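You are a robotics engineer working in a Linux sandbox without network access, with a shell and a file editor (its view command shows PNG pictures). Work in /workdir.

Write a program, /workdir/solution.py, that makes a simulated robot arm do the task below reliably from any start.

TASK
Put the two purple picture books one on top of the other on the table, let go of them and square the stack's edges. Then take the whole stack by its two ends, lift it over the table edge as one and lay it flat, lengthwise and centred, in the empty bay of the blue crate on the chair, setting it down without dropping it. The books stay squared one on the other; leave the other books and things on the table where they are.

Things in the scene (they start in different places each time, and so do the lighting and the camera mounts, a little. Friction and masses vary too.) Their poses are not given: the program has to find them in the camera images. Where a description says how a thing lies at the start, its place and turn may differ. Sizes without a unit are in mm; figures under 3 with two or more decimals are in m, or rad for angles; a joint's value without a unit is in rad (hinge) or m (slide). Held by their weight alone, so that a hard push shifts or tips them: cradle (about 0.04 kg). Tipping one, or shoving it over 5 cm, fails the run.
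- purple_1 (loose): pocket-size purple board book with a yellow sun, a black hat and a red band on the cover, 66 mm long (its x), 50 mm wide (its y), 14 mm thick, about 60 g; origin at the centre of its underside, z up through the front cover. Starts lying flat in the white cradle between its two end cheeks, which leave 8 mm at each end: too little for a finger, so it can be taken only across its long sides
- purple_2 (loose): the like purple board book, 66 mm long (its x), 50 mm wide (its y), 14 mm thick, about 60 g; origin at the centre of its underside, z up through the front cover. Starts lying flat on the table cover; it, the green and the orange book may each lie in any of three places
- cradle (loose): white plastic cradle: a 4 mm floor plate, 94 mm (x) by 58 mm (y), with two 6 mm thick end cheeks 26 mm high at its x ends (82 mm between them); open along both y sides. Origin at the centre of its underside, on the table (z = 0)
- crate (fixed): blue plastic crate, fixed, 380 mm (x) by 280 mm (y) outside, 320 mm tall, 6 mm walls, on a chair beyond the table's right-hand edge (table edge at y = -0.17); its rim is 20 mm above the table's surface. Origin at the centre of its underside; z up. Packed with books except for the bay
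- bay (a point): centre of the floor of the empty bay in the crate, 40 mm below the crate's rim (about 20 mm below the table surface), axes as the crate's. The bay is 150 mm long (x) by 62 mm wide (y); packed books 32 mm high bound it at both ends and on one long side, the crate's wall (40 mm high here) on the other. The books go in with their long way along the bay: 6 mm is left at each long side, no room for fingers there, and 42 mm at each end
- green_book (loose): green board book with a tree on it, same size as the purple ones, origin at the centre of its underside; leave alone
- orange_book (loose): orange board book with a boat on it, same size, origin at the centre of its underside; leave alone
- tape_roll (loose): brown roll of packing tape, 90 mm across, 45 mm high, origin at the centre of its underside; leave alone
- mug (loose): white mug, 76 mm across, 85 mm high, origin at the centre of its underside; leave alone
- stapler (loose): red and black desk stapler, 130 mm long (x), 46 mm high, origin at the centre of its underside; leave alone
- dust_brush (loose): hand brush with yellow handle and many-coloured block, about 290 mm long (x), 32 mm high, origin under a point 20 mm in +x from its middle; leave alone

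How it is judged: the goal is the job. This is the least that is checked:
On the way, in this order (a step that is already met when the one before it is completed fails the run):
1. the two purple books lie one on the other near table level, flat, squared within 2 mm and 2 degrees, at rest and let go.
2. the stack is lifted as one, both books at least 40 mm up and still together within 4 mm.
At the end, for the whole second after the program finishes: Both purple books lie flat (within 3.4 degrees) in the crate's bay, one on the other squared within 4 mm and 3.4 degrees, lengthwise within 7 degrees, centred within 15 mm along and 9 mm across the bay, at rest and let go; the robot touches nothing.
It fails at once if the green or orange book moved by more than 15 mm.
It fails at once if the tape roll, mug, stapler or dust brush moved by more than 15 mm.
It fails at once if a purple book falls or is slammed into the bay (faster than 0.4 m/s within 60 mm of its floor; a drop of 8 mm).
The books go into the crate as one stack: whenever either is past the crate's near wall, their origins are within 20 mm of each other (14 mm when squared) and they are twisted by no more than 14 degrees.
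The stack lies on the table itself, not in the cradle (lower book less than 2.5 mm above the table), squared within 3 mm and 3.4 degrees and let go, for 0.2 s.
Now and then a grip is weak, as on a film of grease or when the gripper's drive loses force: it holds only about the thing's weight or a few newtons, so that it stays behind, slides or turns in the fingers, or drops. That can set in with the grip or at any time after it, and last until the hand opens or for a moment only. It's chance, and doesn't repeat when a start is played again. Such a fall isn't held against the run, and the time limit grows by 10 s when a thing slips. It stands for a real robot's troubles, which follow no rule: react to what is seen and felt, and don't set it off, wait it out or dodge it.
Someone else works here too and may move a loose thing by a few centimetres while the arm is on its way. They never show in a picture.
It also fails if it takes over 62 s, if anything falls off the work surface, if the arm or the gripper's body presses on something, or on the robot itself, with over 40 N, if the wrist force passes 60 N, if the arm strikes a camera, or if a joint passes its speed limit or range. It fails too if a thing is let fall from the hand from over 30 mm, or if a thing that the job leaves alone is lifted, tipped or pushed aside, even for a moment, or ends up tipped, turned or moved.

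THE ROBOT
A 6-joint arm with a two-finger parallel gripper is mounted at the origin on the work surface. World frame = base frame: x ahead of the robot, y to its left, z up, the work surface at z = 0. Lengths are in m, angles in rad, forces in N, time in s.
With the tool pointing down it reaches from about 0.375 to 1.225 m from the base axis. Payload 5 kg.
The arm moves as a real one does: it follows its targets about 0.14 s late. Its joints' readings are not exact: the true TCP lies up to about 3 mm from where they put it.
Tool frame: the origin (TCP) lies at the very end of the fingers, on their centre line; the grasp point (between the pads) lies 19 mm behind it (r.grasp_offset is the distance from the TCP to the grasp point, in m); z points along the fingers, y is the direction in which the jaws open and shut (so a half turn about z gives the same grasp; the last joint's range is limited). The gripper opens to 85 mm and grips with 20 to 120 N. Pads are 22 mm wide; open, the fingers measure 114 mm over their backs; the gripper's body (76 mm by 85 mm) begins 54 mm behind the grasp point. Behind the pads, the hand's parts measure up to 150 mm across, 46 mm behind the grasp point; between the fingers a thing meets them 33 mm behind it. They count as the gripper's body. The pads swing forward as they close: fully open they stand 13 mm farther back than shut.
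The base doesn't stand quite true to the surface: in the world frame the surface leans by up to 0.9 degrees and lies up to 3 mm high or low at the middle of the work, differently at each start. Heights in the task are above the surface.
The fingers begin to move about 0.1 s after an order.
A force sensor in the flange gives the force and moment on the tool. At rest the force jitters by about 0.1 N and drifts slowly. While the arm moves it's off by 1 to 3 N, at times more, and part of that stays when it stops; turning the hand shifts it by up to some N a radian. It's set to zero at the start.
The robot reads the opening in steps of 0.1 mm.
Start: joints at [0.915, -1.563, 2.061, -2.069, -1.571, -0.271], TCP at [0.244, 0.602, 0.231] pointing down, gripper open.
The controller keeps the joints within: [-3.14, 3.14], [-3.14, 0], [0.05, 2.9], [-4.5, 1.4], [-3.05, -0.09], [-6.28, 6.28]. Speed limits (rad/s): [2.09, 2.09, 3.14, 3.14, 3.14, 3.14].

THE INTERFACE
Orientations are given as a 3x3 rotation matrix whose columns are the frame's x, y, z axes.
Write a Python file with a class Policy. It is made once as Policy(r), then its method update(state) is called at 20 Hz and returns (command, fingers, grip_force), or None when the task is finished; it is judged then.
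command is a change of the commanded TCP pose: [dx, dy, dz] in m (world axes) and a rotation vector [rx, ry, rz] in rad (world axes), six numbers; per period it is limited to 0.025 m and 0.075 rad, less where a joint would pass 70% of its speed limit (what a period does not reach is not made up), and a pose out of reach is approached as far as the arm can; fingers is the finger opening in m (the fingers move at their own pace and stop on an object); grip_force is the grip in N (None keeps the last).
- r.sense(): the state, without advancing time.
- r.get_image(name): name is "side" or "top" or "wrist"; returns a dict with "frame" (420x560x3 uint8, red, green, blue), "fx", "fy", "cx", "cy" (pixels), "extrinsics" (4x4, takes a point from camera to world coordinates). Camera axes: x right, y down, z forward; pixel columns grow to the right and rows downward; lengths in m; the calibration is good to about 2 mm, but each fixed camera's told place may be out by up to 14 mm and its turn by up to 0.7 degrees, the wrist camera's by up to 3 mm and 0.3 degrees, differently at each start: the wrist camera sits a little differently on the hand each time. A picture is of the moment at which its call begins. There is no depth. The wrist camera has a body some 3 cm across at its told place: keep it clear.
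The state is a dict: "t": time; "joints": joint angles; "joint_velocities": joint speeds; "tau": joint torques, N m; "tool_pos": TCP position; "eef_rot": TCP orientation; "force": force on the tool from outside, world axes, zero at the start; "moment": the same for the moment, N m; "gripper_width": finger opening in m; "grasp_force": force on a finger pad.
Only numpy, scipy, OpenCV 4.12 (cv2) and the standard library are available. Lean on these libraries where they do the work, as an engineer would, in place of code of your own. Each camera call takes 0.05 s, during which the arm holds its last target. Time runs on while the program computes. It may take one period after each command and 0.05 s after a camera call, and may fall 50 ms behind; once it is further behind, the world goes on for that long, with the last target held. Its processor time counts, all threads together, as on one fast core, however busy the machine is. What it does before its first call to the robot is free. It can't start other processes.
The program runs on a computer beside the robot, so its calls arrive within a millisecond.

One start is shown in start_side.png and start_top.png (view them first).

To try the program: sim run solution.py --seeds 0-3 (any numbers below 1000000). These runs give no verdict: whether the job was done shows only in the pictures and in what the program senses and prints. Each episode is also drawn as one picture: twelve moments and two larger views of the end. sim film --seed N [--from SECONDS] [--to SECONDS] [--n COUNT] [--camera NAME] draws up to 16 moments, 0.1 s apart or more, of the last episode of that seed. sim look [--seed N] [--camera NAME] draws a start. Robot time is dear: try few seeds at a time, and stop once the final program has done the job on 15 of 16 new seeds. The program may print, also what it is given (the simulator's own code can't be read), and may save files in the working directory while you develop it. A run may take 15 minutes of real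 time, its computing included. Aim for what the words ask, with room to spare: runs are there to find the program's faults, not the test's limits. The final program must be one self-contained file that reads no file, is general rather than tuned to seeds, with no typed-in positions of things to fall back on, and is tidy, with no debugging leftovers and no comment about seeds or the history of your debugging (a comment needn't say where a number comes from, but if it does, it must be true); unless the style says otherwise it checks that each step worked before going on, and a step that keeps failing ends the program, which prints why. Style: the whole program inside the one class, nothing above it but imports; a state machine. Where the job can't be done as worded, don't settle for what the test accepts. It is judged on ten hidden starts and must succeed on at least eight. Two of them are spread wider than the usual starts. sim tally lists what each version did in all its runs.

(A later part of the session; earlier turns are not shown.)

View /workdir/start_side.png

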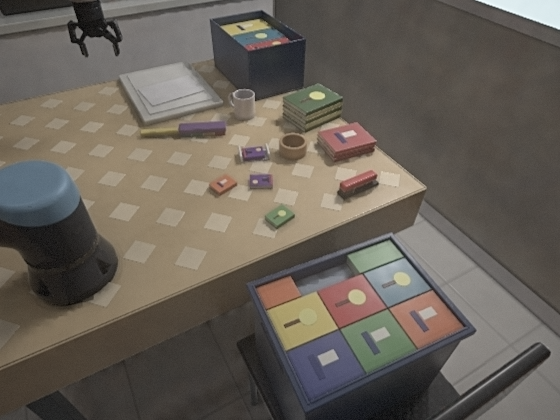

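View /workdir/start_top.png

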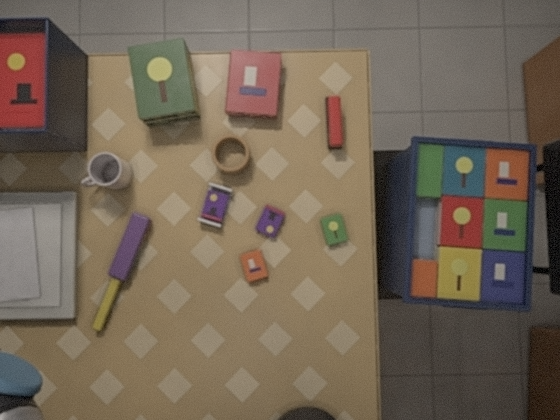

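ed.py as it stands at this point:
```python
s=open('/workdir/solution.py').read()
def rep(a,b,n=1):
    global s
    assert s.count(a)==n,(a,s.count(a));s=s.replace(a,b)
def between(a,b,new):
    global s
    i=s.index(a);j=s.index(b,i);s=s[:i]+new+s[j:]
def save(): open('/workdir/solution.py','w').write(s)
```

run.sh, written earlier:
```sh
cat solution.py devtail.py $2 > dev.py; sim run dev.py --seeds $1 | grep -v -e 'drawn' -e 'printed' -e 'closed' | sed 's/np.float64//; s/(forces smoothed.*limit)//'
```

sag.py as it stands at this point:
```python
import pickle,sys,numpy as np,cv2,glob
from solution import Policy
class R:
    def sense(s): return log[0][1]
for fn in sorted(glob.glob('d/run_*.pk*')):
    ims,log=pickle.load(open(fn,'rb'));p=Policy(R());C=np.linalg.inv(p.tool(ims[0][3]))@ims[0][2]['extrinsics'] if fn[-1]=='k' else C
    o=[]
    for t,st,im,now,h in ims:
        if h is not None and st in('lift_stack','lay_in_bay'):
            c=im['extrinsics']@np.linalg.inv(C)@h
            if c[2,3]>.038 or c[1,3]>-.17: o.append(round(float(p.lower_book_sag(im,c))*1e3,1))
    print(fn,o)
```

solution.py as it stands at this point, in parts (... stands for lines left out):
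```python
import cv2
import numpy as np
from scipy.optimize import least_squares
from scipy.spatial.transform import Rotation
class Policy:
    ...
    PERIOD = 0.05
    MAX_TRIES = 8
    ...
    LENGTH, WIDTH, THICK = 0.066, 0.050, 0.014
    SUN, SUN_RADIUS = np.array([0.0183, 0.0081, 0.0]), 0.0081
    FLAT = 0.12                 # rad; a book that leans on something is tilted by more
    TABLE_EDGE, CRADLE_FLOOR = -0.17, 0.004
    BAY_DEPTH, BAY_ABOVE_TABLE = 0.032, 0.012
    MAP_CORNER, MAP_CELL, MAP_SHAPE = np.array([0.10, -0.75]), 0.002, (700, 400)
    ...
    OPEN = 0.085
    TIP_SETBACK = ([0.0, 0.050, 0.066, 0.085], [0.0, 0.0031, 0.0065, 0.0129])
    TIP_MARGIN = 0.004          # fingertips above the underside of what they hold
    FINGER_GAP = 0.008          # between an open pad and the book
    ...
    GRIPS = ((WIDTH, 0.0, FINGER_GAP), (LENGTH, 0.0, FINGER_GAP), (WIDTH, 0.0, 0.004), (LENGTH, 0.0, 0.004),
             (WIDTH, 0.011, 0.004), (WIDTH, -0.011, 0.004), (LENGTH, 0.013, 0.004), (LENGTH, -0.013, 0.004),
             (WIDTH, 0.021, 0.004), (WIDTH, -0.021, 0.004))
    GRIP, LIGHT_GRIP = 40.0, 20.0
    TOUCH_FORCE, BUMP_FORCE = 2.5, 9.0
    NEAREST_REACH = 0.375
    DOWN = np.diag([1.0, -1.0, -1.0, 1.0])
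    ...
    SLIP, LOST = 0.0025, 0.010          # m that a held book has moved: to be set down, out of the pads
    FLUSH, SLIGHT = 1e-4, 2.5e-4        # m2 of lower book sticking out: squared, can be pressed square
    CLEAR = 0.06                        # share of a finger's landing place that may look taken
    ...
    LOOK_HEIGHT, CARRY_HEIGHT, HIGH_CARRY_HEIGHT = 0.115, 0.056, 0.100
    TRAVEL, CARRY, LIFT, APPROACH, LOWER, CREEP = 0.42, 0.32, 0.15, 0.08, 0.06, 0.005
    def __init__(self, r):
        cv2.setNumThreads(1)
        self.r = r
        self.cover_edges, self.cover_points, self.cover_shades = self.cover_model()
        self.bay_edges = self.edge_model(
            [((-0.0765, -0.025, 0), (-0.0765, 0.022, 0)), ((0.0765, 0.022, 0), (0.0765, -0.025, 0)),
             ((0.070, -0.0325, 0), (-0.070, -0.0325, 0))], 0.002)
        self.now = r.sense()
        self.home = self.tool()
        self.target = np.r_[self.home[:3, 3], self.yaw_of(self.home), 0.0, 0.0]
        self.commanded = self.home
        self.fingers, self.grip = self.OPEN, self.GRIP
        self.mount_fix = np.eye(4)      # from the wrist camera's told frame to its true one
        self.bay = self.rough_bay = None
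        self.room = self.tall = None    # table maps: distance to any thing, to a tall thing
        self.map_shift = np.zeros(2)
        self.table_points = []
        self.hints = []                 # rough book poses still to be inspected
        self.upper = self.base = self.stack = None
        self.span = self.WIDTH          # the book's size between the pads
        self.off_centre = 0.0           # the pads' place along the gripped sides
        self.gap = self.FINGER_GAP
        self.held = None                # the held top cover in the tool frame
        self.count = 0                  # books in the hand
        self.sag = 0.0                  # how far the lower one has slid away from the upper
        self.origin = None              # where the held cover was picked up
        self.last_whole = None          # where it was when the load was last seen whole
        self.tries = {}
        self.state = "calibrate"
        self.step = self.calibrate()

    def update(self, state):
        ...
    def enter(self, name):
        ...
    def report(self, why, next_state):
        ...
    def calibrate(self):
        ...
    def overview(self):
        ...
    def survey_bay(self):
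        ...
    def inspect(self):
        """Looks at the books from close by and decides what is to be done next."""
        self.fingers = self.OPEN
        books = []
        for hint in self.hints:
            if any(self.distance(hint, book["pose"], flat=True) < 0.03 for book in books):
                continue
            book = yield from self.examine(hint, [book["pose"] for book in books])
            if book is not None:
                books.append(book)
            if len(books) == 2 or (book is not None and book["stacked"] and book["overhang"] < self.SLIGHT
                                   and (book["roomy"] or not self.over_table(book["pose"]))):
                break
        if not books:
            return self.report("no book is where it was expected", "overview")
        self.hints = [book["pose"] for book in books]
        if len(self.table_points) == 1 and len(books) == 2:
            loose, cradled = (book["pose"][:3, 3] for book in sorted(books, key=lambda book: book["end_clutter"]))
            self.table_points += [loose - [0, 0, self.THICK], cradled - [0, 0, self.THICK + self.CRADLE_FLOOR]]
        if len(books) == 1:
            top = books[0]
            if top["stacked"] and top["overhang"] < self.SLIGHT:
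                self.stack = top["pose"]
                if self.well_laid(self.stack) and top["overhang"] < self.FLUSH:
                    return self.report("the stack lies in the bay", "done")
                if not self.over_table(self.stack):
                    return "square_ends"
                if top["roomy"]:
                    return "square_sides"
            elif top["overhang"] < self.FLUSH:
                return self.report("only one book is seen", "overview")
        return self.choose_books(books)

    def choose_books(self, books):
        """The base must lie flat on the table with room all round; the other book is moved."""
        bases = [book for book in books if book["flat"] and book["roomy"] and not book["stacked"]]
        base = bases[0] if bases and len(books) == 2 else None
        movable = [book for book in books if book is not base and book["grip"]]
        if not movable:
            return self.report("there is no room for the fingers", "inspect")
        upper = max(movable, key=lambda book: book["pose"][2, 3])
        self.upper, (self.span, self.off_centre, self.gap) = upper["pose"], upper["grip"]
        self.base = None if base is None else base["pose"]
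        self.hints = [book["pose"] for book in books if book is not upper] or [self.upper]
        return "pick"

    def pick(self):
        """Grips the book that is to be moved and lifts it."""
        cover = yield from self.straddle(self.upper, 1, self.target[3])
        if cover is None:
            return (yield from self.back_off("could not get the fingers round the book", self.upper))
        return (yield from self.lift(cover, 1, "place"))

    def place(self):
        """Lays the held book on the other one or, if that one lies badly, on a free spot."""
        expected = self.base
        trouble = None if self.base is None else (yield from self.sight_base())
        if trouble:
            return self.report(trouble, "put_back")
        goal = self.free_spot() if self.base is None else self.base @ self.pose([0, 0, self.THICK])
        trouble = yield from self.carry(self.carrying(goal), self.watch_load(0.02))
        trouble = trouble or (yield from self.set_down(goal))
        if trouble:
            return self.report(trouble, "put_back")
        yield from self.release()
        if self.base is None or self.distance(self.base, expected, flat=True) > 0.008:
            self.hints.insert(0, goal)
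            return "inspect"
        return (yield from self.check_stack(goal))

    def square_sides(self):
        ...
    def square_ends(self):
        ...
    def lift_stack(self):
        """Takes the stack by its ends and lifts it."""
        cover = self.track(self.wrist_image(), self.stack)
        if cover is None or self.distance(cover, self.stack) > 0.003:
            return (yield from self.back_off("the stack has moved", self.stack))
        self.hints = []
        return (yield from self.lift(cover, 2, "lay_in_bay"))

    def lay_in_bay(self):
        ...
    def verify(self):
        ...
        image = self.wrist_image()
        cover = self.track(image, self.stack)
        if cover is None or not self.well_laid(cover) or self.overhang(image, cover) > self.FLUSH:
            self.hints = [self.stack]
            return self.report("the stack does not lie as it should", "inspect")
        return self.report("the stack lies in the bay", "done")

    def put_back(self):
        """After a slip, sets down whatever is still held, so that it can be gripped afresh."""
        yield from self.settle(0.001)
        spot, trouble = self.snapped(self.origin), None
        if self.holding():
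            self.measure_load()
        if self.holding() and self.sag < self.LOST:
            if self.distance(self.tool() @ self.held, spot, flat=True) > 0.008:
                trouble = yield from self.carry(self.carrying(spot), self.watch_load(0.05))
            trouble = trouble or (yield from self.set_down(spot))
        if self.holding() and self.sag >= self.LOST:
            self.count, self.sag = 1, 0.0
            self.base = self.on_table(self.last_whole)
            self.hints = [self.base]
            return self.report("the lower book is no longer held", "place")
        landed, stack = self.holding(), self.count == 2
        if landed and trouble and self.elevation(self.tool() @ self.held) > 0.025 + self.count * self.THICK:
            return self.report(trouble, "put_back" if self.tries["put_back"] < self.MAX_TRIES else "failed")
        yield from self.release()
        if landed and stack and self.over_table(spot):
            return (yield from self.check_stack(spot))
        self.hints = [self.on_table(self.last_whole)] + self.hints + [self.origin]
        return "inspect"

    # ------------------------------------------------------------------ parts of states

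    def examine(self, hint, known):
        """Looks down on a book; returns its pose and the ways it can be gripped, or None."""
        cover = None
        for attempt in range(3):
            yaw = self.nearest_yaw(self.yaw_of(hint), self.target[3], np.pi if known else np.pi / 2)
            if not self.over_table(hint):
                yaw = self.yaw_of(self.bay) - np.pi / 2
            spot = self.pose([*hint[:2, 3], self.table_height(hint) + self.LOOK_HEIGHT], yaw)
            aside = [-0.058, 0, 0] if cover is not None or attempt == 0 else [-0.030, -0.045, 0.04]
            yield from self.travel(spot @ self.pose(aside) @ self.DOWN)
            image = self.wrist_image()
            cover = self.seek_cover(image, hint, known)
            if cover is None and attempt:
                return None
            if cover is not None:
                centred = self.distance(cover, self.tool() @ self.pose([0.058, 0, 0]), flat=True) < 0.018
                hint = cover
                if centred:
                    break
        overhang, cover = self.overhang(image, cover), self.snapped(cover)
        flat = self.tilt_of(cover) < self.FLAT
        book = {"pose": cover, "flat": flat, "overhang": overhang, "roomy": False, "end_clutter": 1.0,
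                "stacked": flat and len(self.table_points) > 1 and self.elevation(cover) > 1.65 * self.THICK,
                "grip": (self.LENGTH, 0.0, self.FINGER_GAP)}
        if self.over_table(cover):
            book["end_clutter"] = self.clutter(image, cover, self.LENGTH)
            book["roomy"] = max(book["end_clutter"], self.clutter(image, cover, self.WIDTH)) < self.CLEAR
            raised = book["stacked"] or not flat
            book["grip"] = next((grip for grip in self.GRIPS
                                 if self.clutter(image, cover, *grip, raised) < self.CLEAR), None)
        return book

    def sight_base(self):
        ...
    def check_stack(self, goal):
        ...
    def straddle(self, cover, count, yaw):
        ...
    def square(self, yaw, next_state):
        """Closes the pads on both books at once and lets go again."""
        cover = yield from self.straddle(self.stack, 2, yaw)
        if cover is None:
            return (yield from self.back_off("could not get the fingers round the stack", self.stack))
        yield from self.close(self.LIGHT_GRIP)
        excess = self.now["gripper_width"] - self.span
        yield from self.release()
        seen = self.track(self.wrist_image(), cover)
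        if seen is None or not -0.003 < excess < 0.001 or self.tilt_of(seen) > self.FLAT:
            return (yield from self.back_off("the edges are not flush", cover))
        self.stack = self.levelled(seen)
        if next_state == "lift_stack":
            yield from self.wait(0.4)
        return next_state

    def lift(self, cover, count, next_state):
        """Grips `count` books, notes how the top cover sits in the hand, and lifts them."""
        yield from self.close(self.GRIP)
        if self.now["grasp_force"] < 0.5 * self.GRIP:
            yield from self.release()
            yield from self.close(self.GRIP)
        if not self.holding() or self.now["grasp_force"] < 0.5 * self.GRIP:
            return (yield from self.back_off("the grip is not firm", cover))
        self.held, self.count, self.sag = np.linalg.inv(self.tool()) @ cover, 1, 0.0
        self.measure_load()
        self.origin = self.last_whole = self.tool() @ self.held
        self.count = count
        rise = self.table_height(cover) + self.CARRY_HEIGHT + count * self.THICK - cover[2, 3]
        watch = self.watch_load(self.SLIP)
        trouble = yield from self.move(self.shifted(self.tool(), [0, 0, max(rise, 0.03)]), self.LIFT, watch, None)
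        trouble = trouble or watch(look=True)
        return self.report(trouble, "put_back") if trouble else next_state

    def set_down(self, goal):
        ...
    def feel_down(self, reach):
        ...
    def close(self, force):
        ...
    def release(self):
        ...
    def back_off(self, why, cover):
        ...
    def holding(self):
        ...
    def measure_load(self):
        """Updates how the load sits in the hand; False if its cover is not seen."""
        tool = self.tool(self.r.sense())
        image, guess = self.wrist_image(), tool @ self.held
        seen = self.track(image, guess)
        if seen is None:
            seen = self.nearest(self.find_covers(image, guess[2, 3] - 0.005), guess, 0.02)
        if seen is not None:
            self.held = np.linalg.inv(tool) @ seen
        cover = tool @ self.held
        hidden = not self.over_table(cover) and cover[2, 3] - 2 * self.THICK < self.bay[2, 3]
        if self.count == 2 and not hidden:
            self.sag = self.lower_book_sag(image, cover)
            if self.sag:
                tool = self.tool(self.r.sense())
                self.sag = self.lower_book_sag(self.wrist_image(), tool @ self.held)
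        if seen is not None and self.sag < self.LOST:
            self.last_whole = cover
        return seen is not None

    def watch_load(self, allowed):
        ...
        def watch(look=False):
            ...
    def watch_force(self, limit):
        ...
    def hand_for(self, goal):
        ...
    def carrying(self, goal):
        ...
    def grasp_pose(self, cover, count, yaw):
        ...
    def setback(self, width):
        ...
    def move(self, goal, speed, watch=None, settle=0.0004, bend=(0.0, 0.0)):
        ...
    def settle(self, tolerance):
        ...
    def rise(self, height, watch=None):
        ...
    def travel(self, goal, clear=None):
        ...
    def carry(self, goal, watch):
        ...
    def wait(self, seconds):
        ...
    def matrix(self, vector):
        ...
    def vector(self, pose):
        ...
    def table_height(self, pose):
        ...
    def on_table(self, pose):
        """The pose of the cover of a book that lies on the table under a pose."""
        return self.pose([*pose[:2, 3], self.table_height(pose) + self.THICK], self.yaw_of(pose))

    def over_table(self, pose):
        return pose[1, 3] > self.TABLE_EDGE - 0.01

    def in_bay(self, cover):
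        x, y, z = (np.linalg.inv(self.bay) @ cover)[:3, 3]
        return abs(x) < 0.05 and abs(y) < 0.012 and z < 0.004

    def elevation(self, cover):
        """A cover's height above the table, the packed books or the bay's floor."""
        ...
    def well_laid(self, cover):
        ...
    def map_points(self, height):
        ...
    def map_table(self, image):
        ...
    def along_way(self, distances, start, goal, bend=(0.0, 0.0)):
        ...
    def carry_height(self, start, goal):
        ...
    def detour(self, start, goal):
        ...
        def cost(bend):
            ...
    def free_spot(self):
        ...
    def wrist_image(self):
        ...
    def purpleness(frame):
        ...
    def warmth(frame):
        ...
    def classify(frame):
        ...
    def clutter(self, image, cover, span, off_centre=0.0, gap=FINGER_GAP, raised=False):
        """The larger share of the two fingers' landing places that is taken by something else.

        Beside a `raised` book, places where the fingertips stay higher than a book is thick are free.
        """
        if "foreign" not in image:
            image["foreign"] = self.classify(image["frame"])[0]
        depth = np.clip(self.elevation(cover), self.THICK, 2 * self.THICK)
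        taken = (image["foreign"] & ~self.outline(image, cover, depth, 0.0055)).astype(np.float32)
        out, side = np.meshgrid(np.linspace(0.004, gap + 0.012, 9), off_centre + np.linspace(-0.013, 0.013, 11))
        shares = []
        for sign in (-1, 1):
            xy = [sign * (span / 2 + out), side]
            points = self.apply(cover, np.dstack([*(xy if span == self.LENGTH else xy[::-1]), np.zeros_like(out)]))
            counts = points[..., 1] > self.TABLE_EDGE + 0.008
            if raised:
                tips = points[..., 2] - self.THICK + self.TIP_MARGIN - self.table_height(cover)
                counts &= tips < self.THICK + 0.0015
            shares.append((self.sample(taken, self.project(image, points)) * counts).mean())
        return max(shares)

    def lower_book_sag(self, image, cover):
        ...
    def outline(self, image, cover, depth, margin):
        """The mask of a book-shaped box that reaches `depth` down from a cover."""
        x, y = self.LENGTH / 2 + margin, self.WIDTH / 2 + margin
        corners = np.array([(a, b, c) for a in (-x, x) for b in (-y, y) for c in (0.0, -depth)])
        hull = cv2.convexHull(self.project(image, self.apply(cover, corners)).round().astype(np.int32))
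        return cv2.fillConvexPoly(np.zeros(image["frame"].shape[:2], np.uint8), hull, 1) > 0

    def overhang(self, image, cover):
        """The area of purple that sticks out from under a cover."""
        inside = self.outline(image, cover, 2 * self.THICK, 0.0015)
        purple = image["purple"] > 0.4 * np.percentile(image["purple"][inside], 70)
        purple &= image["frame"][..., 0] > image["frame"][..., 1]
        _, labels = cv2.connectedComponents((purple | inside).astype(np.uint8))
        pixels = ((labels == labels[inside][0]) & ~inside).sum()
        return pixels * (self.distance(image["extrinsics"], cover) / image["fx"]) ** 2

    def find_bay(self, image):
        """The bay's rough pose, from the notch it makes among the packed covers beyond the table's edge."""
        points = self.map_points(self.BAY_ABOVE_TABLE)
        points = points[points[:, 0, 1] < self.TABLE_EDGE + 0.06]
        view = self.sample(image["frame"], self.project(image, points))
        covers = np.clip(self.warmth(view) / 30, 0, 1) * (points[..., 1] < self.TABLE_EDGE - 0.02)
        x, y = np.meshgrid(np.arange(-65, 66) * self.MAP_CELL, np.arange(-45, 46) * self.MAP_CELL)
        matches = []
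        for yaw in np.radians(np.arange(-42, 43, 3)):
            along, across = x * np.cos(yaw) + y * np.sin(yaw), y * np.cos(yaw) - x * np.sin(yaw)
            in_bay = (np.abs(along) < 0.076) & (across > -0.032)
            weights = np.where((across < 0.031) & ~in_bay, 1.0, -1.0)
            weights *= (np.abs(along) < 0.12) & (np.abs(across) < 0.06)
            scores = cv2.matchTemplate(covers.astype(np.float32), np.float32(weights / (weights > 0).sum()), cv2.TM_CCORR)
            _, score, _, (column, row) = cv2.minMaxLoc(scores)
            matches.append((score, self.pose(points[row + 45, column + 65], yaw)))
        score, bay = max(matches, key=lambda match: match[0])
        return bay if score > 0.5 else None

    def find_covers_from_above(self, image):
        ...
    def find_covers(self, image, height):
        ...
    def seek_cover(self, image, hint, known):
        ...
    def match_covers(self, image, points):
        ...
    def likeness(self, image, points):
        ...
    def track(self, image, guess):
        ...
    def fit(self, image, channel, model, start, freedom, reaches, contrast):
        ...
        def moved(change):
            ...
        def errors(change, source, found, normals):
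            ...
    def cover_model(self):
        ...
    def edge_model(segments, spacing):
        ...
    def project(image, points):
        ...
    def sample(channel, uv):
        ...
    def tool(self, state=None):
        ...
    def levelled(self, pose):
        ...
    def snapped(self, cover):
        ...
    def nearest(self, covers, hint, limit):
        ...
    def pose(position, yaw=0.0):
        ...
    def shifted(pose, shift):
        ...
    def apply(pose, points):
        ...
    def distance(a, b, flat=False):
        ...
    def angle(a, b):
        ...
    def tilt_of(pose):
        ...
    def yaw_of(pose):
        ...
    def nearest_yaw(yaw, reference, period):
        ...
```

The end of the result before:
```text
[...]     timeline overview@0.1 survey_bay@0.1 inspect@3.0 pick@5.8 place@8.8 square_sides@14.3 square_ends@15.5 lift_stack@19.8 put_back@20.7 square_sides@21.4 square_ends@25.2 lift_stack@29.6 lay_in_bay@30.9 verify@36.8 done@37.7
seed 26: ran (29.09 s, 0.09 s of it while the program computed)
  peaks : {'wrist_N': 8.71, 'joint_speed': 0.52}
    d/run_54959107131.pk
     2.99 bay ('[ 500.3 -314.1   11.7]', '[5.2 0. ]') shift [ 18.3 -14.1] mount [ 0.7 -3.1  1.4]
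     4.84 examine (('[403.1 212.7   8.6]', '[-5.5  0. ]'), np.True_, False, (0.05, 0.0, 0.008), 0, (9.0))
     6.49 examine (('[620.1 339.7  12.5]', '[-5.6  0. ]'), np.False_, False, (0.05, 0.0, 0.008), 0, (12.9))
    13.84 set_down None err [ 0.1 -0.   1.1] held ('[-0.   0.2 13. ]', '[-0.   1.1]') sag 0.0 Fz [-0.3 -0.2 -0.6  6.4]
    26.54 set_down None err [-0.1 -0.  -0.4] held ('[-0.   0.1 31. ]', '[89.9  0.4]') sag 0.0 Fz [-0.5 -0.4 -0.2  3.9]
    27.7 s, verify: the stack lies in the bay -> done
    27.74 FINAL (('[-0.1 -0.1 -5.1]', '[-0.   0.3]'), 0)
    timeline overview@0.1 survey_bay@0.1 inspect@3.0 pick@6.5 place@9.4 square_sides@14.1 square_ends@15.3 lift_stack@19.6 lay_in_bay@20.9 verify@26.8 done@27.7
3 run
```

```bash
cd /workdir; mk(){ cat inj.py > i_$1.py; echo "    def when(s, st): return $3
STATE='$2'" >> i_$1.py; }
mk A place "np.linalg.norm(st['tool_pos'][:2]-s.origin[:2,3])>0.012"
mk B place "s.base is not None and np.linalg.norm(st['tool_pos'][:2]-s.base[:2,3])<0.035"
mk C lay_in_bay "np.linalg.norm(st['tool_pos'][:2]-s.origin[:2,3])>0.07"
mk D lay_in_bay "st['tool_pos'][1]<-0.2 and st['tool_pos'][2]<0.02"
for c in A:30 B:31 C:26 D:32; do sh run.sh ${c#*:} i_${c%:*}.py; done
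```

```bash
cd /workdir; cat > fin.py <<'E'
import pickle,sys,numpy as np,cv2,glob
from solution import Policy
class R:
    def sense(s): return log[0][1]
o=[]
for fn in sys.argv[1:]:
    ims,log=pickle.load(open(fn,'rb'));p=Policy(R());im=ims[-1][2];im['purple']=p.purpleness(im['frame'])
    c=p.seek_cover(im,p.pose([.5,-.3,.008]),[])
    if c is None: continue
    c=p.pose(c[:3,3]+[0,0,.004],p.nearest_yaw(p.yaw_of(c),0,np.pi))
    x,y=np.meshgrid(np.arange(-.1,.1,.00025),np.arange(.05,-.05,-.00025))
    f=p.sample(im['frame'],p.project(im,p.apply(c,np.dstack([x,y,0*x]))))[...,::-1].copy()
    for k in(-31,31): cv2.line(f,(0,200+4*k),(800,200+4*k),(0,255,255),1)
    for k in(-75,75): cv2.line(f,(400+4*k,0),(400+4*k,400),(0,255,255),1)
    o.append(f)
while len(o)%2:o.append(o[0]*0)
cv2.imwrite('m.png',np.vstack([np.hstack(o[i:i+2]) for i in range(0,len(o),2)]))
E
python3 fin.py d/run_54959080120.pk d/run_55024057015.pk d/run_54959107131.pk
```

View /workdir/m.png

```text
seed 30: ran (38.35 s)
  peaks : {'wrist_N': 13.44, 'joint_speed': 0.53}
    d/run_44459803090.pk
     2.90 bay ('[ 480.  -303.    12.5]', '[2.8 0. ]') shift [ 8. -1.] mount [-0.1 -2.2 -0.3]
     4.40 examine (('[480.   53.9   9.1]', '[-2.2  0. ]'), np.True_, False, (0.05, 0.0, 0.008), 0, (8.6))
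     5.80 examine (('[490.3 312.8  12.7]', '[-24.2   0. ]'), np.False_, False, (0.05, 0.0, 0.008), 0, (12.2))
     9.10 INJECT [470.8 298.5  51.3]
    9.2 s, place: dropped -> put_back
    11.55 examine (('[437.4 253.4   7.8]', '[-17.4   0. ]'), np.False_, np.False_, (0.066, 0.0, 0.008), 0, (13.3))
    12.60 examine (('[479.   55.    9.6]', '[-1.9  0. ]'), np.True_, np.False_, (0.05, 0.0, 0.008), 0, (13.1))
    21.15 set_down None err [ 0.1 -0.1  1. ] held ('[-0.3  0.6 16. ]', '[-90.1   0.7]') sag 0.0 Fz [-0.7 -0.7 -0.4 11.4]
    35.80 set_down None err [-0.1 -0.  -0.8] held ('[-0.3  0.1 30.7]', '[90.1  1.1]') sag 0.0 Fz [-0.9 -0.6 -0.9  7. ]
    37.0 s, verify: the stack lies in the bay -> done
    37.00 FINAL (('[-0.  -0.5 -5.6]', '[-0.   1.6]'), 0)
    timeline overview@0.1 survey_bay@0.1 inspect@2.9 pick@5.8 place@8.8 put_back@9.2 inspect@9.8 pick@12.6 place@16.8 square_sides@21.4 square_ends@25.1 lift_stack@29.4 lay_in_bay@30.7 verify@36.0 done@37.0
1 run
seed 31: ran (48.78 s, 0.18 s of it while the program computed)
  peaks : {'wrist_N': 12.93, 'joint_speed': 0.48}; upsets: ['purple_2 was moved 18 mm at 1.8 s']
    d/run_14275489170.pk
     3.06 bay ('[ 550.6 -321.3   11.7]', '[-0.2  0. ]') shift [-15.4  -5.3] mount [-2.1  0.9  1.6]
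     4.91 examine (('[473.3 -11.6  10.8]', '[-53.7   0. ]'), np.True_, False, (0.05, 0.0, 0.008), 0, (11.1))
     5.91 examine (('[475.8 210.4  16.8]', '[-14.5   0. ]'), np.False_, False, (0.05, 0.0, 0.008), 0, (17.1))
    10.66 INJECT [455.6  12.4  55.1]
    10.8 s, place: dropped -> put_back
    12.76 examine (('[482.1 -18.1  26. ]', '[-56.4   0. ]'), np.False_, np.True_, (0.05, 0.0, 0.008), 36, (27.8))
    14.46 examine None
    22.31 set_down None err [0.1 0.  0.6] held ('[-0.2  0.3  7.8]', '[-0.1  1.2]') sag 0.0 Fz [-0.1  0.8  1.7  3.1]
    23.61 examine (('[342.9 243.3  10.6]', '[-56.6   0. ]'), np.True_, np.False_, (0.05, 0.0, 0.008), 0, (13.7))
    24.86 examine (('[474.5 -12.3  10.9]', '[-53.9   0. ]'), np.True_, np.False_, (0.05, 0.0, 0.008), 0, (12.6))
    33.01 set_down None err [ 0.1 -0.  -0.3] held ('[ 0.1  0.2 13.4]', '[0.1 0.6]') sag 0.0 Fz [-0.1  0.2  2.1  9.1]
    46.06 set_down None err [ 0.   0.  -0.9] held ('[-0.3  0.2 30.6]', '[89.7  0.2]') sag 0.0 Fz [-0.4 -0.5  1.4  5.7]
    47.3 s, verify: the stack lies in the bay -> done
    47.31 FINAL (('[-0.6 -0.1 -5.8]', '[-0.   0.9]'), 0)
    timeline overview@0.1 survey_bay@0.1 inspect@3.1 pick@5.9 place@8.9 put_back@10.8 inspect@11.3 pick@14.5 place@17.8 inspect@22.6 pick@24.9 place@28.0 square_sides@33.3 square_ends@34.5 lift_stack@38.8 lay_in_bay@40.1 verify@46.4 done@47.3
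1 run
seed 26: ran (62.95 s, 0.3 s of it while the program computed)
  peaks : {'wrist_N': 12.18, 'joint_speed': 0.55}
    d/run_85449993778.pk
     2.96 bay ('[ 500.3 -314.1   11.6]', '[5.2 0. ]') shift [ 18.3 -14.1] mount [ 0.7 -3.1  1.4]
     4.81 examine (('[403.1 212.7   8.7]', '[-5.5  0. ]'), np.True_, False, (0.05, 0.0, 0.008), 0, (9.0))
     6.46 examine (('[620.1 339.7  12.5]', '[-5.6  0. ]'), np.False_, False, (0.05, 0.0, 0.008), 0, (12.9))
    13.81 set_down None err [ 0. -0.  1.] held ('[-0.1  0.3 12.9]', '[0. 1.]') sag 0.0 Fz [ 0.  -0.3 -0.3  3.4]
    21.51 INJECT [392.9 134.9  48.3]
    21.7 s, lay_in_bay: dropped -> put_back
    24.06 examine None
    25.51 examine None
    25.5 s, inspect: no book is where it was expected -> overview
    30.21 examine (('[385.3  67.6  23.3]', '[2.9 0. ]'), np.False_, np.True_, (0.05, 0.0, 0.008), 384, (27.3))
    36.96 set_down None err [0.2 0.  1. ] held ('[-0.3  0.3 12.7]', '[-0.2  0.6]') sag 0.0 Fz [ 0.1  0.2  0.1 10.3]
    38.31 examine (('[386.9 197.9   9.1]', '[2.8 0. ]'), np.True_, np.False_, (0.05, 0.0, 0.008), 0, (14.2))
    40.01 examine (('[388.1  77.6   7.9]', '[-2.4  0. ]'), np.True_, np.False_, (0.05, 0.0, 0.008), 0, (12.0))
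    46.91 set_down None err [ 0.3 -0.  -0. ] held ('[-0.2  0.5 12.7]', '[0.2 1.8]') sag 0.0 Fz [-0.1 -0.1 -0.1  9.7]
    timeline overview@0.1 survey_bay@0.1 inspect@3.0 pick@6.5 place@9.4 square_sides@14.1 square_ends@15.3 lift_stack@19.6 lay_in_bay@20.9 put_back@21.7 inspect@22.3 overview@25.5 inspect@28.2 pick@30.2 place@33.8 inspect@37.2 pick@40.0 place@43.0 square_sides@47.2 square_ends@48.4 lift_stack@52.8 lay_in_bay@54.1
    60.30 set_down None err [-0.1 -0.2 -0.7] held ('[-0.1  0.1 30.6]', '[89.6  0.7]') sag 0.0 Fz [-0.9 -0.8 -0.4  2.4]
    61.5 s, verify: the stack lies in the bay -> done
    61.50 FINAL (('[-0.2 -0.4 -5.2]', '[0.3 0.8]'), 0)
    timeline overview@0.1 survey_bay@0.1 inspect@3.0 pick@6.5 place@9.4 square_sides@14.1 square_ends@15.3 lift_stack@19.6 lay_in_bay@20.9 put_back@21.7 inspect@22.3 overview@25.5 inspect@28.2 pick@30.2 place@33.8 inspect@37.2 pick@40.0 place@43.0 square_sides@47.2 square_ends@48.4 lift_stack@52.8 lay_in_bay@54.1 verify@60.5 done@61.5
1 run
seed 32: ran (28.55 s)
  peaks : {'wrist_N': 9.68, 'joint_speed': 0.51}
    d/run_350317060.pk
    2.9 s, survey_bay: the camera is not far enough out -> survey_bay
     2.85 bay None shift [ -0.7 -26.7] mount [ 0.4 -0.7  2.5]
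     3.35 bay ('[ 483.1 -292.7   13. ]', '[-3.7  0. ]') shift [ -0.9 -26.7] mount [ 0.4 -0.7  2.5]
     5.00 examine (('[569.8 126.2  13.5]', '[-40.1   0. ]'), np.True_, False, (0.05, 0.0, 0.008), 0, (12.5))
     6.30 examine (('[471.1 456.4  17.7]', '[20.8  0. ]'), np.False_, False, (0.05, 0.0, 0.008), 0, (16.7))
    14.70 set_down None err [ 0.1 -0.  -0.4] held ('[-0.1  0.5 14. ]', '[179.9   0.5]') sag 0.0 Fz [1.7 1.6 1.5 3.6]
    25.25 INJECT [ 483.  -293.    18.7]
    25.40 set_down dropped err [-0.1  0.  32.6] held ('[-0.3  0.1 30.7]', '[89.8  0.2]') sag 0.0 Fz [-0.3 -0.5 -0.3  0.7]
    25.4 s, lay_in_bay: dropped -> put_back
    25.6 s, put_back: the lower book is no longer held -> place
    25.8 s, place: dropped -> put_back
    27.20 examine (('[ 484.2 -288.7    6.9]', '[-6.3  0. ]'), False, np.True_, (0.066, 0.0, 0.008), 7, (25.9))
    27.2 s, inspect: the stack lies in the bay -> done
    timeline overview@0.1 survey_bay@0.1 survey_bay@2.9 inspect@3.4 pick@6.3 place@9.3 square_sides@14.9 square_ends@16.1 lift_stack@20.5 lay_in_bay@21.8 put_back@25.4 place@25.6 put_back@25.8 inspect@26.1 done@27.2
1 run
```

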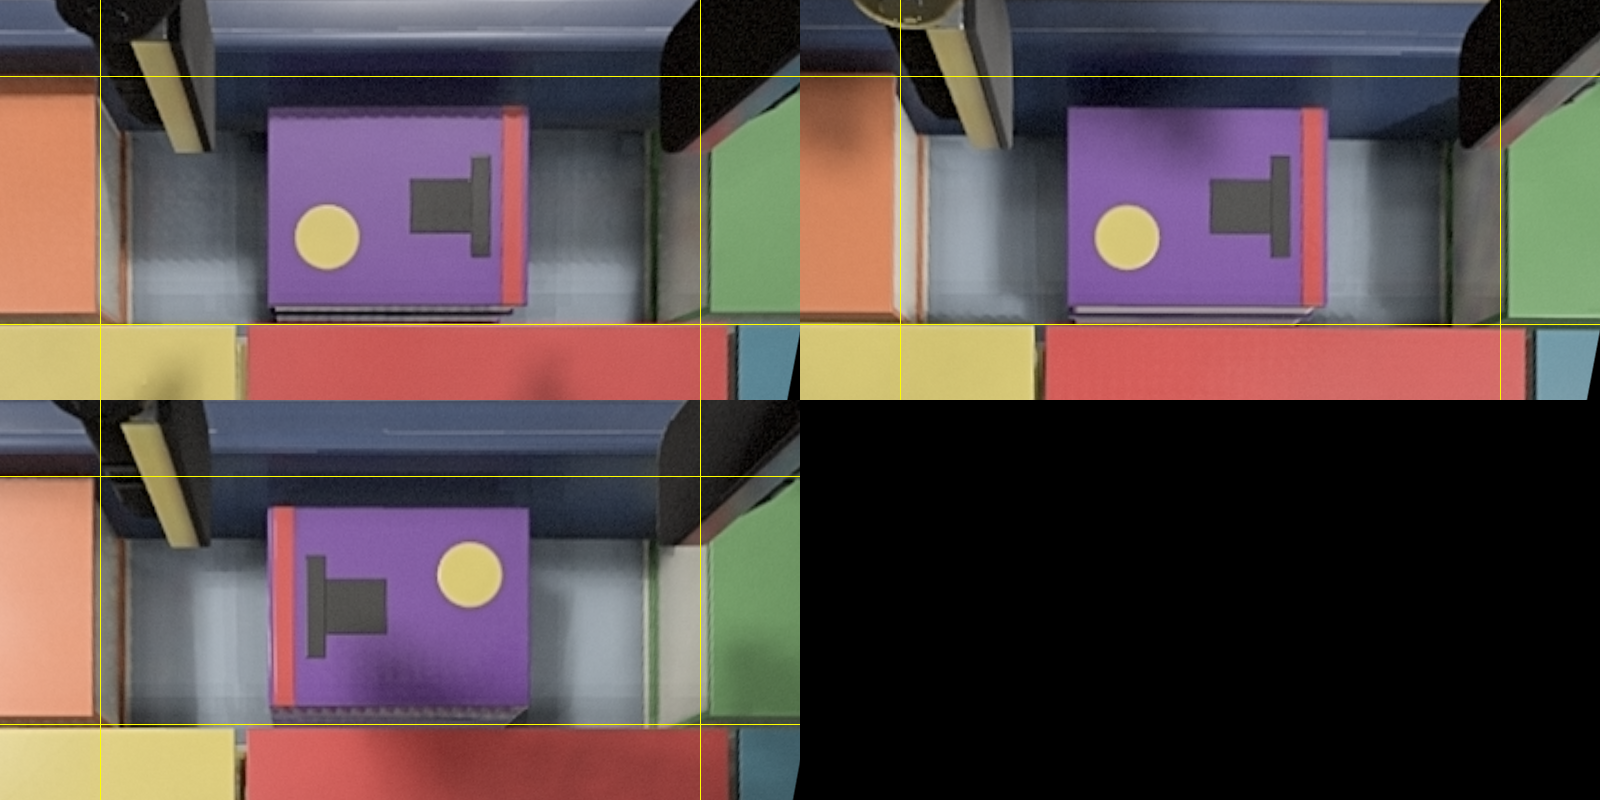

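```bash
cd /workdir; python3 - <<'E'
import pickle,numpy as np,cv2
from solution import Policy
class R:
    def sense(s): return log[0][1]
o=[]
for fn,a,b in (('d/run_14275489170.pk',11.3,12.8),('d/run_85449993778.pk',22.3,30.3),('d/run_44459803090.pk',10,11.6)):
  ims,log=pickle.load(open(fn,'rb'));p=Policy(R())
  for t,st,im,now,h in ims:
    if a<t<b: o.append(im['frame'][...,::-1])
print(len(o));o=o[:9]
while len(o)%3:o.append(o[0]*0)
cv2.imwrite('m.png',np.vstack([np.hstack(o[i:i+3]) for i in range(0,len(o),3)]))
E
```

View /workdir/m.png

```text
9
```

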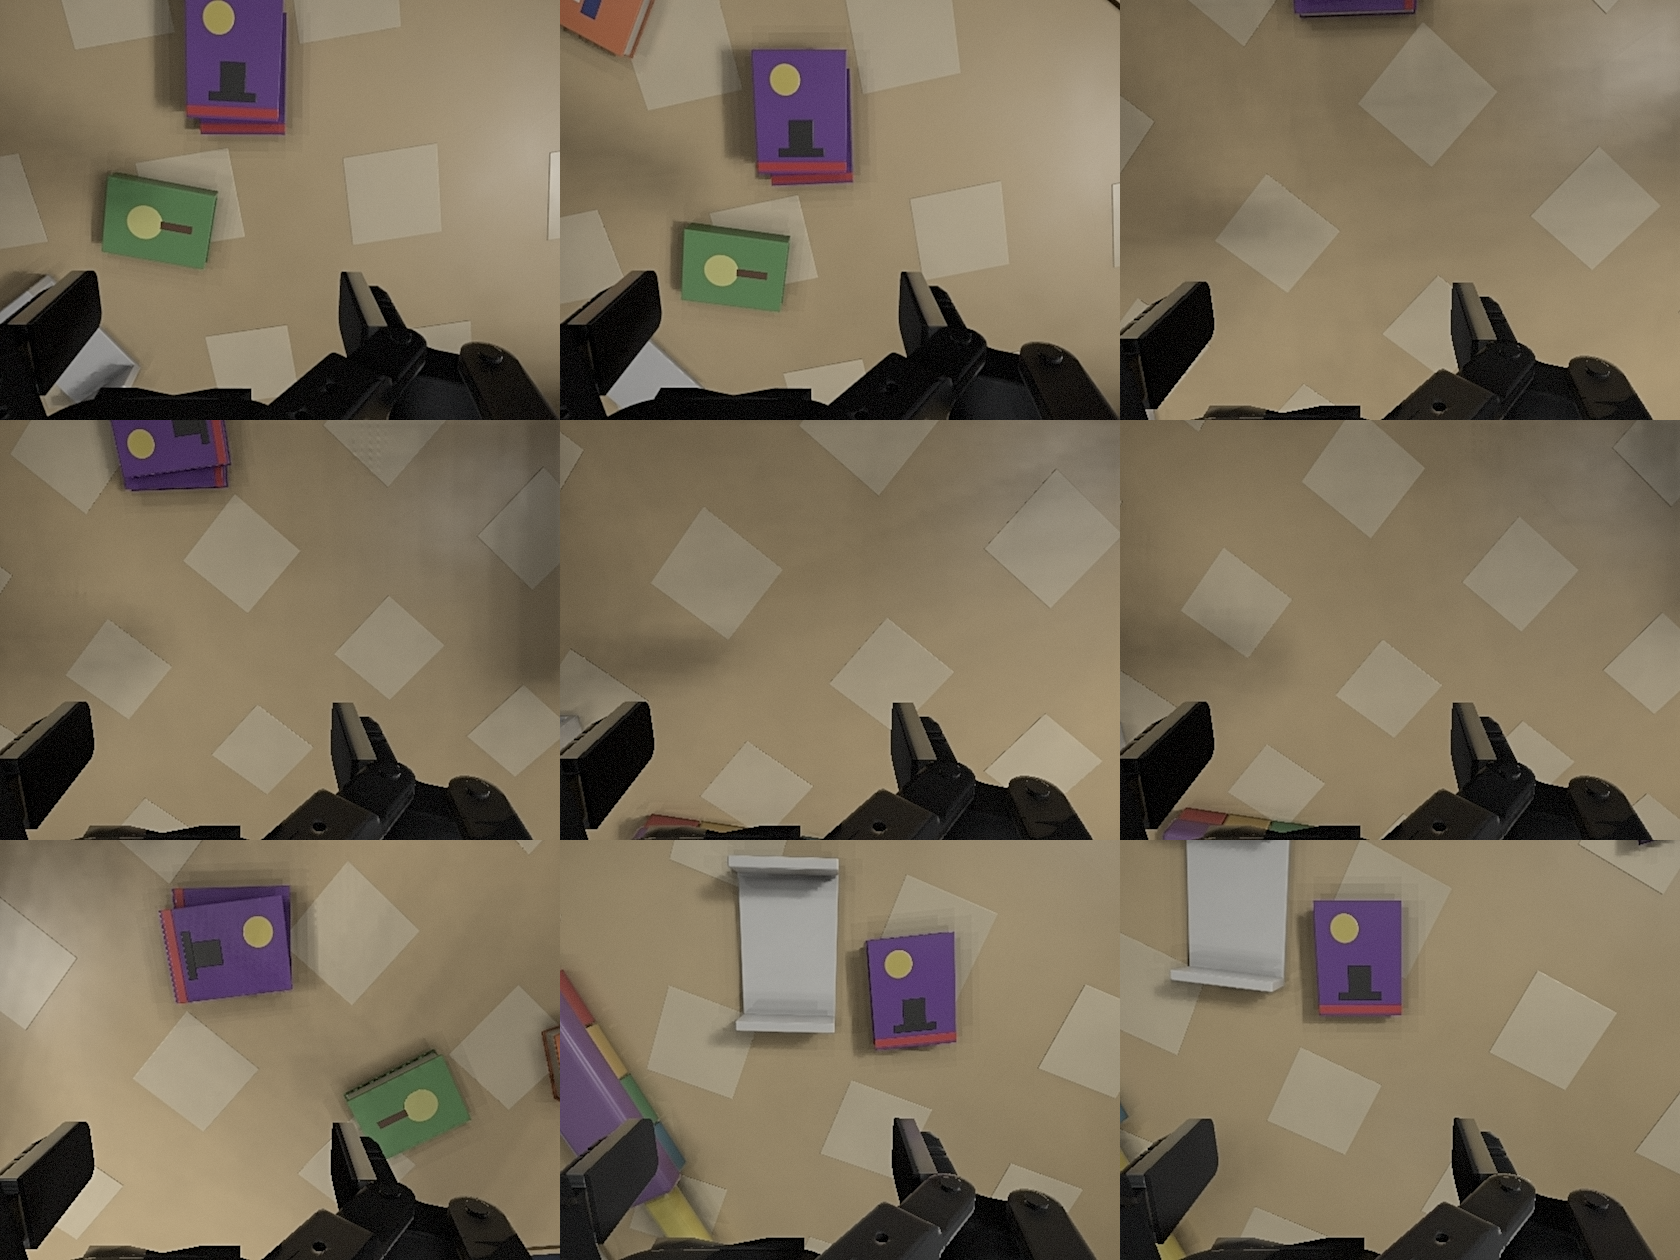

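```bash
cd /workdir; python3 - <<'E'
from ed import *
between("        if len(books) == 1:\n            top = books[0]","    def choose_books",'''        if len(books) == 2:
            return self.choose_books(books)
        top = books[0]
        if not top["stacked"] and top["overhang"] < self.FLUSH:
            return self.report("only one book is seen", "overview")
        if top["stacked"] and top["overhang"] < self.SLIGHT and not self.skewed:
            self.stack = top["pose"]
            if self.well_laid(self.stack) and top["overhang"] < self.FLUSH:
                return self.report("the stack lies in the bay", "done")
            if not self.over_table(self.stack):
                return "square_ends"
            if top["roomy"]:
                return "square_sides"
        return self.choose_books(books)

''')
between("    def choose_books","    def pick(self)",'''    def choose_books(self, books):
        """Picks the book to be moved and the base, which must lie flat on the table with room all round."""
        bases = [book for book in books if book["flat"] and book["roomy"] and not book["stacked"]]
        base = bases[0] if bases and len(books) == 2 else None
        movable = [book for book in books if book is not base and book["grip"]]
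        if not movable:
            return self.report("there is no room for the fingers", "inspect")
        upper = max(movable, key=lambda book: book["pose"][2, 3])
        self.upper, (self.span, self.off_centre, self.gap) = upper["pose"], upper["grip"]
        self.hints = [book["pose"] for book in books if book is not upper] or [self.on_table(self.upper)]
        self.base, self.skewed = None, False
        if base is not None:
            self.base = self.roomy_place = base["pose"]
        elif len(books) == 1 and self.over_table(self.upper) and not self.restacked:
            self.base, self.restacked = self.hints[0], True
        return "pick"

''')
rep('''        expected = self.base
        trouble = None if''','''        trouble = None if''')
rep("self.distance(self.base, expected, flat=True) > 0.008:\n            self.hints.insert","not self.known_roomy(self.base):\n            self.hints.insert")
rep('''    def in_bay(self''','''    def known_roomy(self, cover):
        return self.roomy_place is not None and self.distance(cover, self.roomy_place, flat=True) < 0.008

    def in_bay(self''')
rep('''            if top["roomy"]:
                return "square_sides"''','''            if top["roomy"]:
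                self.roomy_place = self.stack
                return "square_sides"''')
rep('''        self.hints = []
        return (yield from self.lift(''','''        self.hints, self.restacked = [], False
        return (yield from self.lift(''')
rep('''        self.span = self.WIDTH          #''','''        self.roomy_place = None         # where a book was last seen to have room all round
        self.skewed = False             # pressing did not square the stack
        self.restacked = False          # the top book has been laid anew on the book under it
        self.span = self.WIDTH          #''')
rep('''        self.last_whole = None          # where it was when the load was last seen whole
''','')
rep('''        if seen is not None and self.sag < self.LOST:
            self.last_whole = cover
''','')
rep("self.origin = self.last_whole = self.tool() @ self.held","self.origin = self.tool() @ self.held")
between("    def put_back(self):","    # ------------------------------------------------------------------ parts",'''    def put_back(self):
        """After a slip, sets down whatever is still held, so that it can be gripped afresh."""
        landing = self.on_table(self.tool() @ self.held)
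        yield from self.settle(0.001)
        spot, trouble = self.snapped(self.origin), None
        if self.holding():
            self.measure_load()
        if self.holding() and self.sag < self.LOST:
            if self.distance(self.tool() @ self.held, spot, flat=True) > 0.008:
                trouble = yield from self.carry(self.carrying(spot), self.watch_load(0.05))
            trouble = trouble or (yield from self.set_down(spot))
            landing = self.on_table(self.tool() @ self.held)
        if self.holding() and self.sag >= self.LOST:
            self.count, self.sag = 1, 0.0
            self.base, self.hints = landing, [landing]
            return self.report("the lower book is no longer held", "place")
        held, stack = self.holding(), self.count == 2
        if held and trouble and self.elevation(self.tool() @ self.held) > 0.025 + self.count * self.THICK:
            return self.report(trouble, "put_back" if self.tries["put_back"] < self.MAX_TRIES else "failed")
        yield from self.release()
        if held and stack and self.known_roomy(spot):
            return (yield from self.check_stack(spot))
        self.hints = [landing] + self.hints + [self.origin]
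        return "inspect"

''')
between('        cover = None\n        for attempt in range(3):\n            yaw','        overhang, cover = self.overhang','''        cover, wide = None, False
        for _ in range(4):
            yaw = self.nearest_yaw(self.yaw_of(hint), self.target[3], np.pi if known else np.pi / 2)
            if not self.over_table(hint):
                yaw = self.yaw_of(self.bay) - np.pi / 2
            spot = self.pose([*hint[:2, 3], self.table_height(hint) + self.LOOK_HEIGHT], yaw)
            yield from self.travel(spot @ self.pose([-0.025, 0, 0.12] if wide else [-0.058, 0, 0]) @ self.DOWN)
            image = self.wrist_image()
            cover = self.seek_cover(image, hint, known)
            if cover is None and wide:
                return None
            if cover is not None and not wide and self.distance(cover, hint, flat=True) < 0.018:
                break
            hint, wide = (hint, True) if cover is None else (cover, False)
        if cover is None:
            return None
''')
rep('''        if seen is None or not -0.003 < excess < 0.001 or self.tilt_of(seen) > self.FLAT:
''','''        self.skewed = excess > 0.0003
        if self.skewed or excess < -0.003 or seen is None or self.tilt_of(seen) > self.FLAT:
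''')
rep('''        taken = (image["foreign"] & ~self.outline(image, cover, depth, 0.0055)).astype(np.float32)
''','''        margin = 0.002 if depth > 1.65 * self.THICK and len(self.table_points) > 1 else 0.0055   # the cradle's floor
        taken = (image["foreign"] & ~self.outline(image, cover, depth, margin)).astype(np.float32)
''')
between("    def overhang(self","    def find_bay",'''    def overhang(self, image, cover):
        """The area of the other purple book that sticks out from under a cover."""
        inside = self.outline(image, cover, 2 * self.THICK, 0.0015)
        red, green = image["frame"][..., 0], image["frame"][..., 1]
        book = (image["purple"] > 0.3 * np.percentile(image["purple"][inside], 70)) & (red > green)
        if self.over_table(cover):
            book |= (red > 1.7 * green) & (red > 50) & (image["purple"] > -8)
        _, labels = cv2.connectedComponents((book | inside).astype(np.uint8))
        pixels = ((labels == labels[inside][0]) & ~inside).sum()
        return pixels * (self.distance(image["extrinsics"], cover) / image["fx"]) ** 2

''')
save()
E
python3 - <<'E'
import pickle,numpy as np,glob
from solution import Policy
class R:
    def sense(s): return log[0][1]
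for fn in sorted(glob.glob('d/run_*.pk')):
  ims,log=pickle.load(open(fn,'rb'));p=Policy(R());o=[]
  for t,st,im,now,h in ims:
    if h is None and st!='survey_bay':
        im['purple']=p.purpleness(im['frame']);c=p.seek_cover(im,p.pose([*now['tool_pos'][:2],.018]),[])
        if c is not None:o.append(f'{st[:2]+st[-2:]}:{p.overhang(im,c)*1e6:.0f}')
  print(*o)
E
mk(){ cat inj.py > i_$1.py; echo "    def when(s, st): return $3
STATE='$2'" >> i_$1.py; }
mk E place "np.linalg.norm(st['tool_pos'][:2]-s.origin[:2,3])>0.001"
cat > i_F.py <<'E'

_Log = Policy
class Policy(_Log):
    """Dev only: first stacking is twisted and shifted."""
    def hand_for(s, goal):
        if s.state=='place' and s.tries['place']==1: goal=goal@s.pose([0.003,0.002,0],np.radians(3.5))
        return super().hand_for(goal)
    def check_stack(s, goal):
        if s.tries['place']==1: goal=goal@s.pose([0.003,0.002,0],np.radians(3.5))
        return (yield from super().check_stack(goal))
E
rm d/run_*; sh run.sh 33 i_C.py;  sh run.sh 34 i_B.py; cat solution.py devtail.py i_F.py > dev.py; sim run dev.py --seeds 35
```

```text
inct:0 inct:0 inct:0 pick:0 inct:389 inct:247 inct:375 pick:67 inct:0 inct:0 pick:0 plce:0 sqes:0 sqds:0 sqds:0 lick:0
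inct:0 inct:0 pick:0 plce:0 sqes:0 sqds:0 sqds:0 lick:0 inct:40
inct:0 inct:0 pick:0 inct:0 inct:0 inct:0 pick:0 plce:0 sqes:0 sqes:0 sqds:0 sqds:0 lick:0 vefy:0
inct:0 inct:0 inct:0 pick:0 plce:0 sqes:0 sqds:0 sqds:0 lick:0 vefy:428
inct:0 inct:0 pick:0 plce:0 sqes:0 sqds:0 sqds:0 lick:0 vefy:0
inct:0 inct:0 pick:0 plce:0 sqes:0 sqds:0 sqds:0 lick:0 puck:0 sqes:0 sqes:0 sqds:0 sqds:0 lick:0 vefy:0
inct:0 inct:0 pick:0 plce:0 sqes:0 sqds:0 sqds:0 lick:0 inct:452 pick:179 inct:0 inct:0 inct:0 inct:0 pick:0 plce:0 sqes:0
seed 33: ran (50.3 s, 0.15 s of it while the program computed)
  peaks : {'wrist_N': 11.19, 'joint_speed': 0.49}; upsets: ['purple_2 was moved 18 mm at 2.0 s']
    d/run_57590434118.pk
     3.05 bay ('[ 514.2 -292.6   13.1]', '[-5.4  0. ]') shift [ 2.2 -2.6] mount [-0.1  2.1  1.6]
     4.90 examine (('[582.5  24.7  11.4]', '[17.8  0. ]'), np.True_, False, (0.05, 0.0, 0.008), 0, (10.3))
     6.20 examine (('[396.  194.9  16.3]', '[-13.2   0. ]'), np.False_, False, (0.05, 0.0, 0.008), 0, (15.2))
    13.65 set_down None err [ 0.3 -0.   0.1] held ('[-0.3  0.4 12.6]', '[0.  1.4]') sag 0.0 Fz [-0.5 -0.4 -0.6  6. ]
    21.35 INJECT [567.6 -49.1  51.8]
    21.5 s, lay_in_bay: dropped -> put_back
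    23.60 examine (('[ 545.3 -103.9   26.2]', '[10.8  0. ]'), np.False_, np.True_, (0.05, 0.0, 0.008), 201, (27.0))
    26.00 examine None
    33.95 set_down None err [ 0.  -0.  -1.2] held ('[-0.2  0.4  8.1]', '[179.9   0.5]') sag 0.0 Fz [-0.6  0.2  1.7  4.7]
    35.25 examine (('[ 553.7 -106.2   26.3]', '[8.6 0. ]'), np.True_, np.True_, (0.05, 0.0, 0.008), 0, (27.2))
    47.75 set_down None err [-0.1  0.  -0.6] held ('[-0.   0.2 30.8]', '[90.1  1.1]') sag 0.0 Fz [-1.2 -1.2 -1.2  2.7]
    49.0 s, verify: the stack lies in the bay -> done
    48.95 FINAL (('[-0.  -0.1 -5.6]', '[-0.1  0.6]'), 0)
    timeline overview@0.1 survey_bay@0.1 inspect@3.0 pick@6.2 place@9.2 square_sides@13.9 square_ends@15.1 lift_stack@19.4 lay_in_bay@20.8 put_back@21.5 inspect@22.1 pick@26.0 place@29.4 inspect@34.2 square_sides@35.2 square_ends@37.8 lift_stack@42.2 lay_in_bay@43.5 verify@48.0 done@49.0
1 run
seed 34: ran (37.24 s, 0.19 s of it while the program computed)
  peaks : {'wrist_N': 10.16, 'joint_speed': 0.54}
    d/run_59530096573.pk
     2.92 bay ('[ 453.2 -278.8    8.9]', '[4.1 0. ]') shift [1.2 5.2] mount [ 1.2 -2.6  0.8]
     4.28 examine (('[478.5  28.5   8.5]', '[48.3  0. ]'), np.True_, False, (0.05, 0.0, 0.008), 0, (11.6))
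     5.72 examine (('[493.2 429.3  15.4]', '[23.8  0. ]'), np.False_, False, (0.05, 0.0, 0.004), 0, (18.5))
    11.38 INJECT [458.4   5.9  52.8]
    11.5 s, place: dropped -> put_back
    13.03 examine (('[484.8  29.8  23.5]', '[46.  0.]'), np.False_, np.True_, (0.05, 0.0, 0.008), 56, (27.2))
    15.38 examine None
    22.68 set_down None err [ 0.  -0.   0.8] held ('[ 0.3  0.4 13.4]', '[0.2 0.9]') sag 0.0 Fz [-0.7 -0.7 -0.7  7.2]
    34.63 set_down None err [-0.   0.  -0.6] held ('[ 0.1  0.3 30.7]', '[90.1  0.3]') sag 0.0 Fz [-1.  -0.8 -1.   6.3]
    35.8 s, verify: the stack lies in the bay -> done
    35.83 FINAL (('[-0.4 -0.2 -5.4]', '[-0.2  0.3]'), 1)
    timeline overview@0.1 survey_bay@0.1 inspect@2.9 pick@5.7 place@8.6 put_back@11.5 inspect@12.1 pick@15.4 place@19.2 square_sides@22.9 square_ends@24.1 lift_stack@28.5 lay_in_bay@29.8 verify@34.9 done@35.8
1 run
seed 35: ran (30.5 s, 0.05 s of it while the program computed)
  peaks (forces smoothed over 0.04 s; joint_speed as a share of its limit): {'wrist_N': 15.63, 'joint_speed': 0.52}; upsets: ['purple_2 was moved 22 mm at 1.6 s']
  printed:
    d/run_12049043622.pk
     2.95 bay ('[ 475.9 -305.6   10.6]', '[10.9  0. ]') shift [-2.1 -1.6] mount [-0.6 -2.3 -1.2]
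     4.30 examine (('[547.  -19.3  11.2]', '[-161.4    0. ]'), np.True_, False, (0.05, 0.0, 0.008), 0, np.float64(12.7))
     5.80 examine (('[534.3 201.1  18. ]', '[4.7 0. ]'), np.False_, False, (0.05, 0.0, 0.008), 0, np.float64(19.4))
     7.90 closed pick 49.0 42.0 [-2.   1.1  5.3]
    15.15 set_down None err [-1.8 -3.  -0.4] held ('[-0.1  0.5 13.9]', '[0.2 0.4]') sag 0.0 Fz [1.5 1.5 1.5 8.4]
    16.35 closed square_sides 49.7 22.6 [0.6 4.  3.4]
    20.25 closed square_ends 65.7 22.7 [-1.6  3.8  3.2]
    21.40 closed lift_stack 65.4 44.9 [-1.4  3.6  4.2]
    26.90 set_down None err [ 0.  -0.2 -0.8] held ('[ 0.7  0.4 30.4]', '[-90.2   0.5]') sag 0.0 Fz [-0.9 -0.8  0.8 10.1]
    28.1 s, verify: the stack does not lie as it should -> inspect
    28.15 FINAL (('[ 0.  -0.5 -5.3]', '[180.    0.5]'), 519)
    29.15 examine (('[ 476.6 -306.7    5. ]', '[-169.2    0. ]'), False, np.True_, (0.066, 0.0, 0.008), 0, np.float64(26.5))
    29.1 s, inspect: the stack lies in the bay -> done
    timeline overview@0.1 survey_bay@0.1 inspect@3.0 pick@5.8 place@8.8 square_sides@15.4 square_ends@16.6 lift_stack@20.9 lay_in_bay@22.2 verify@27.2 inspect@28.1 done@29.1
seed 35 drawn, picture: /workdir/pics/film_36_35.png
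1 run
```

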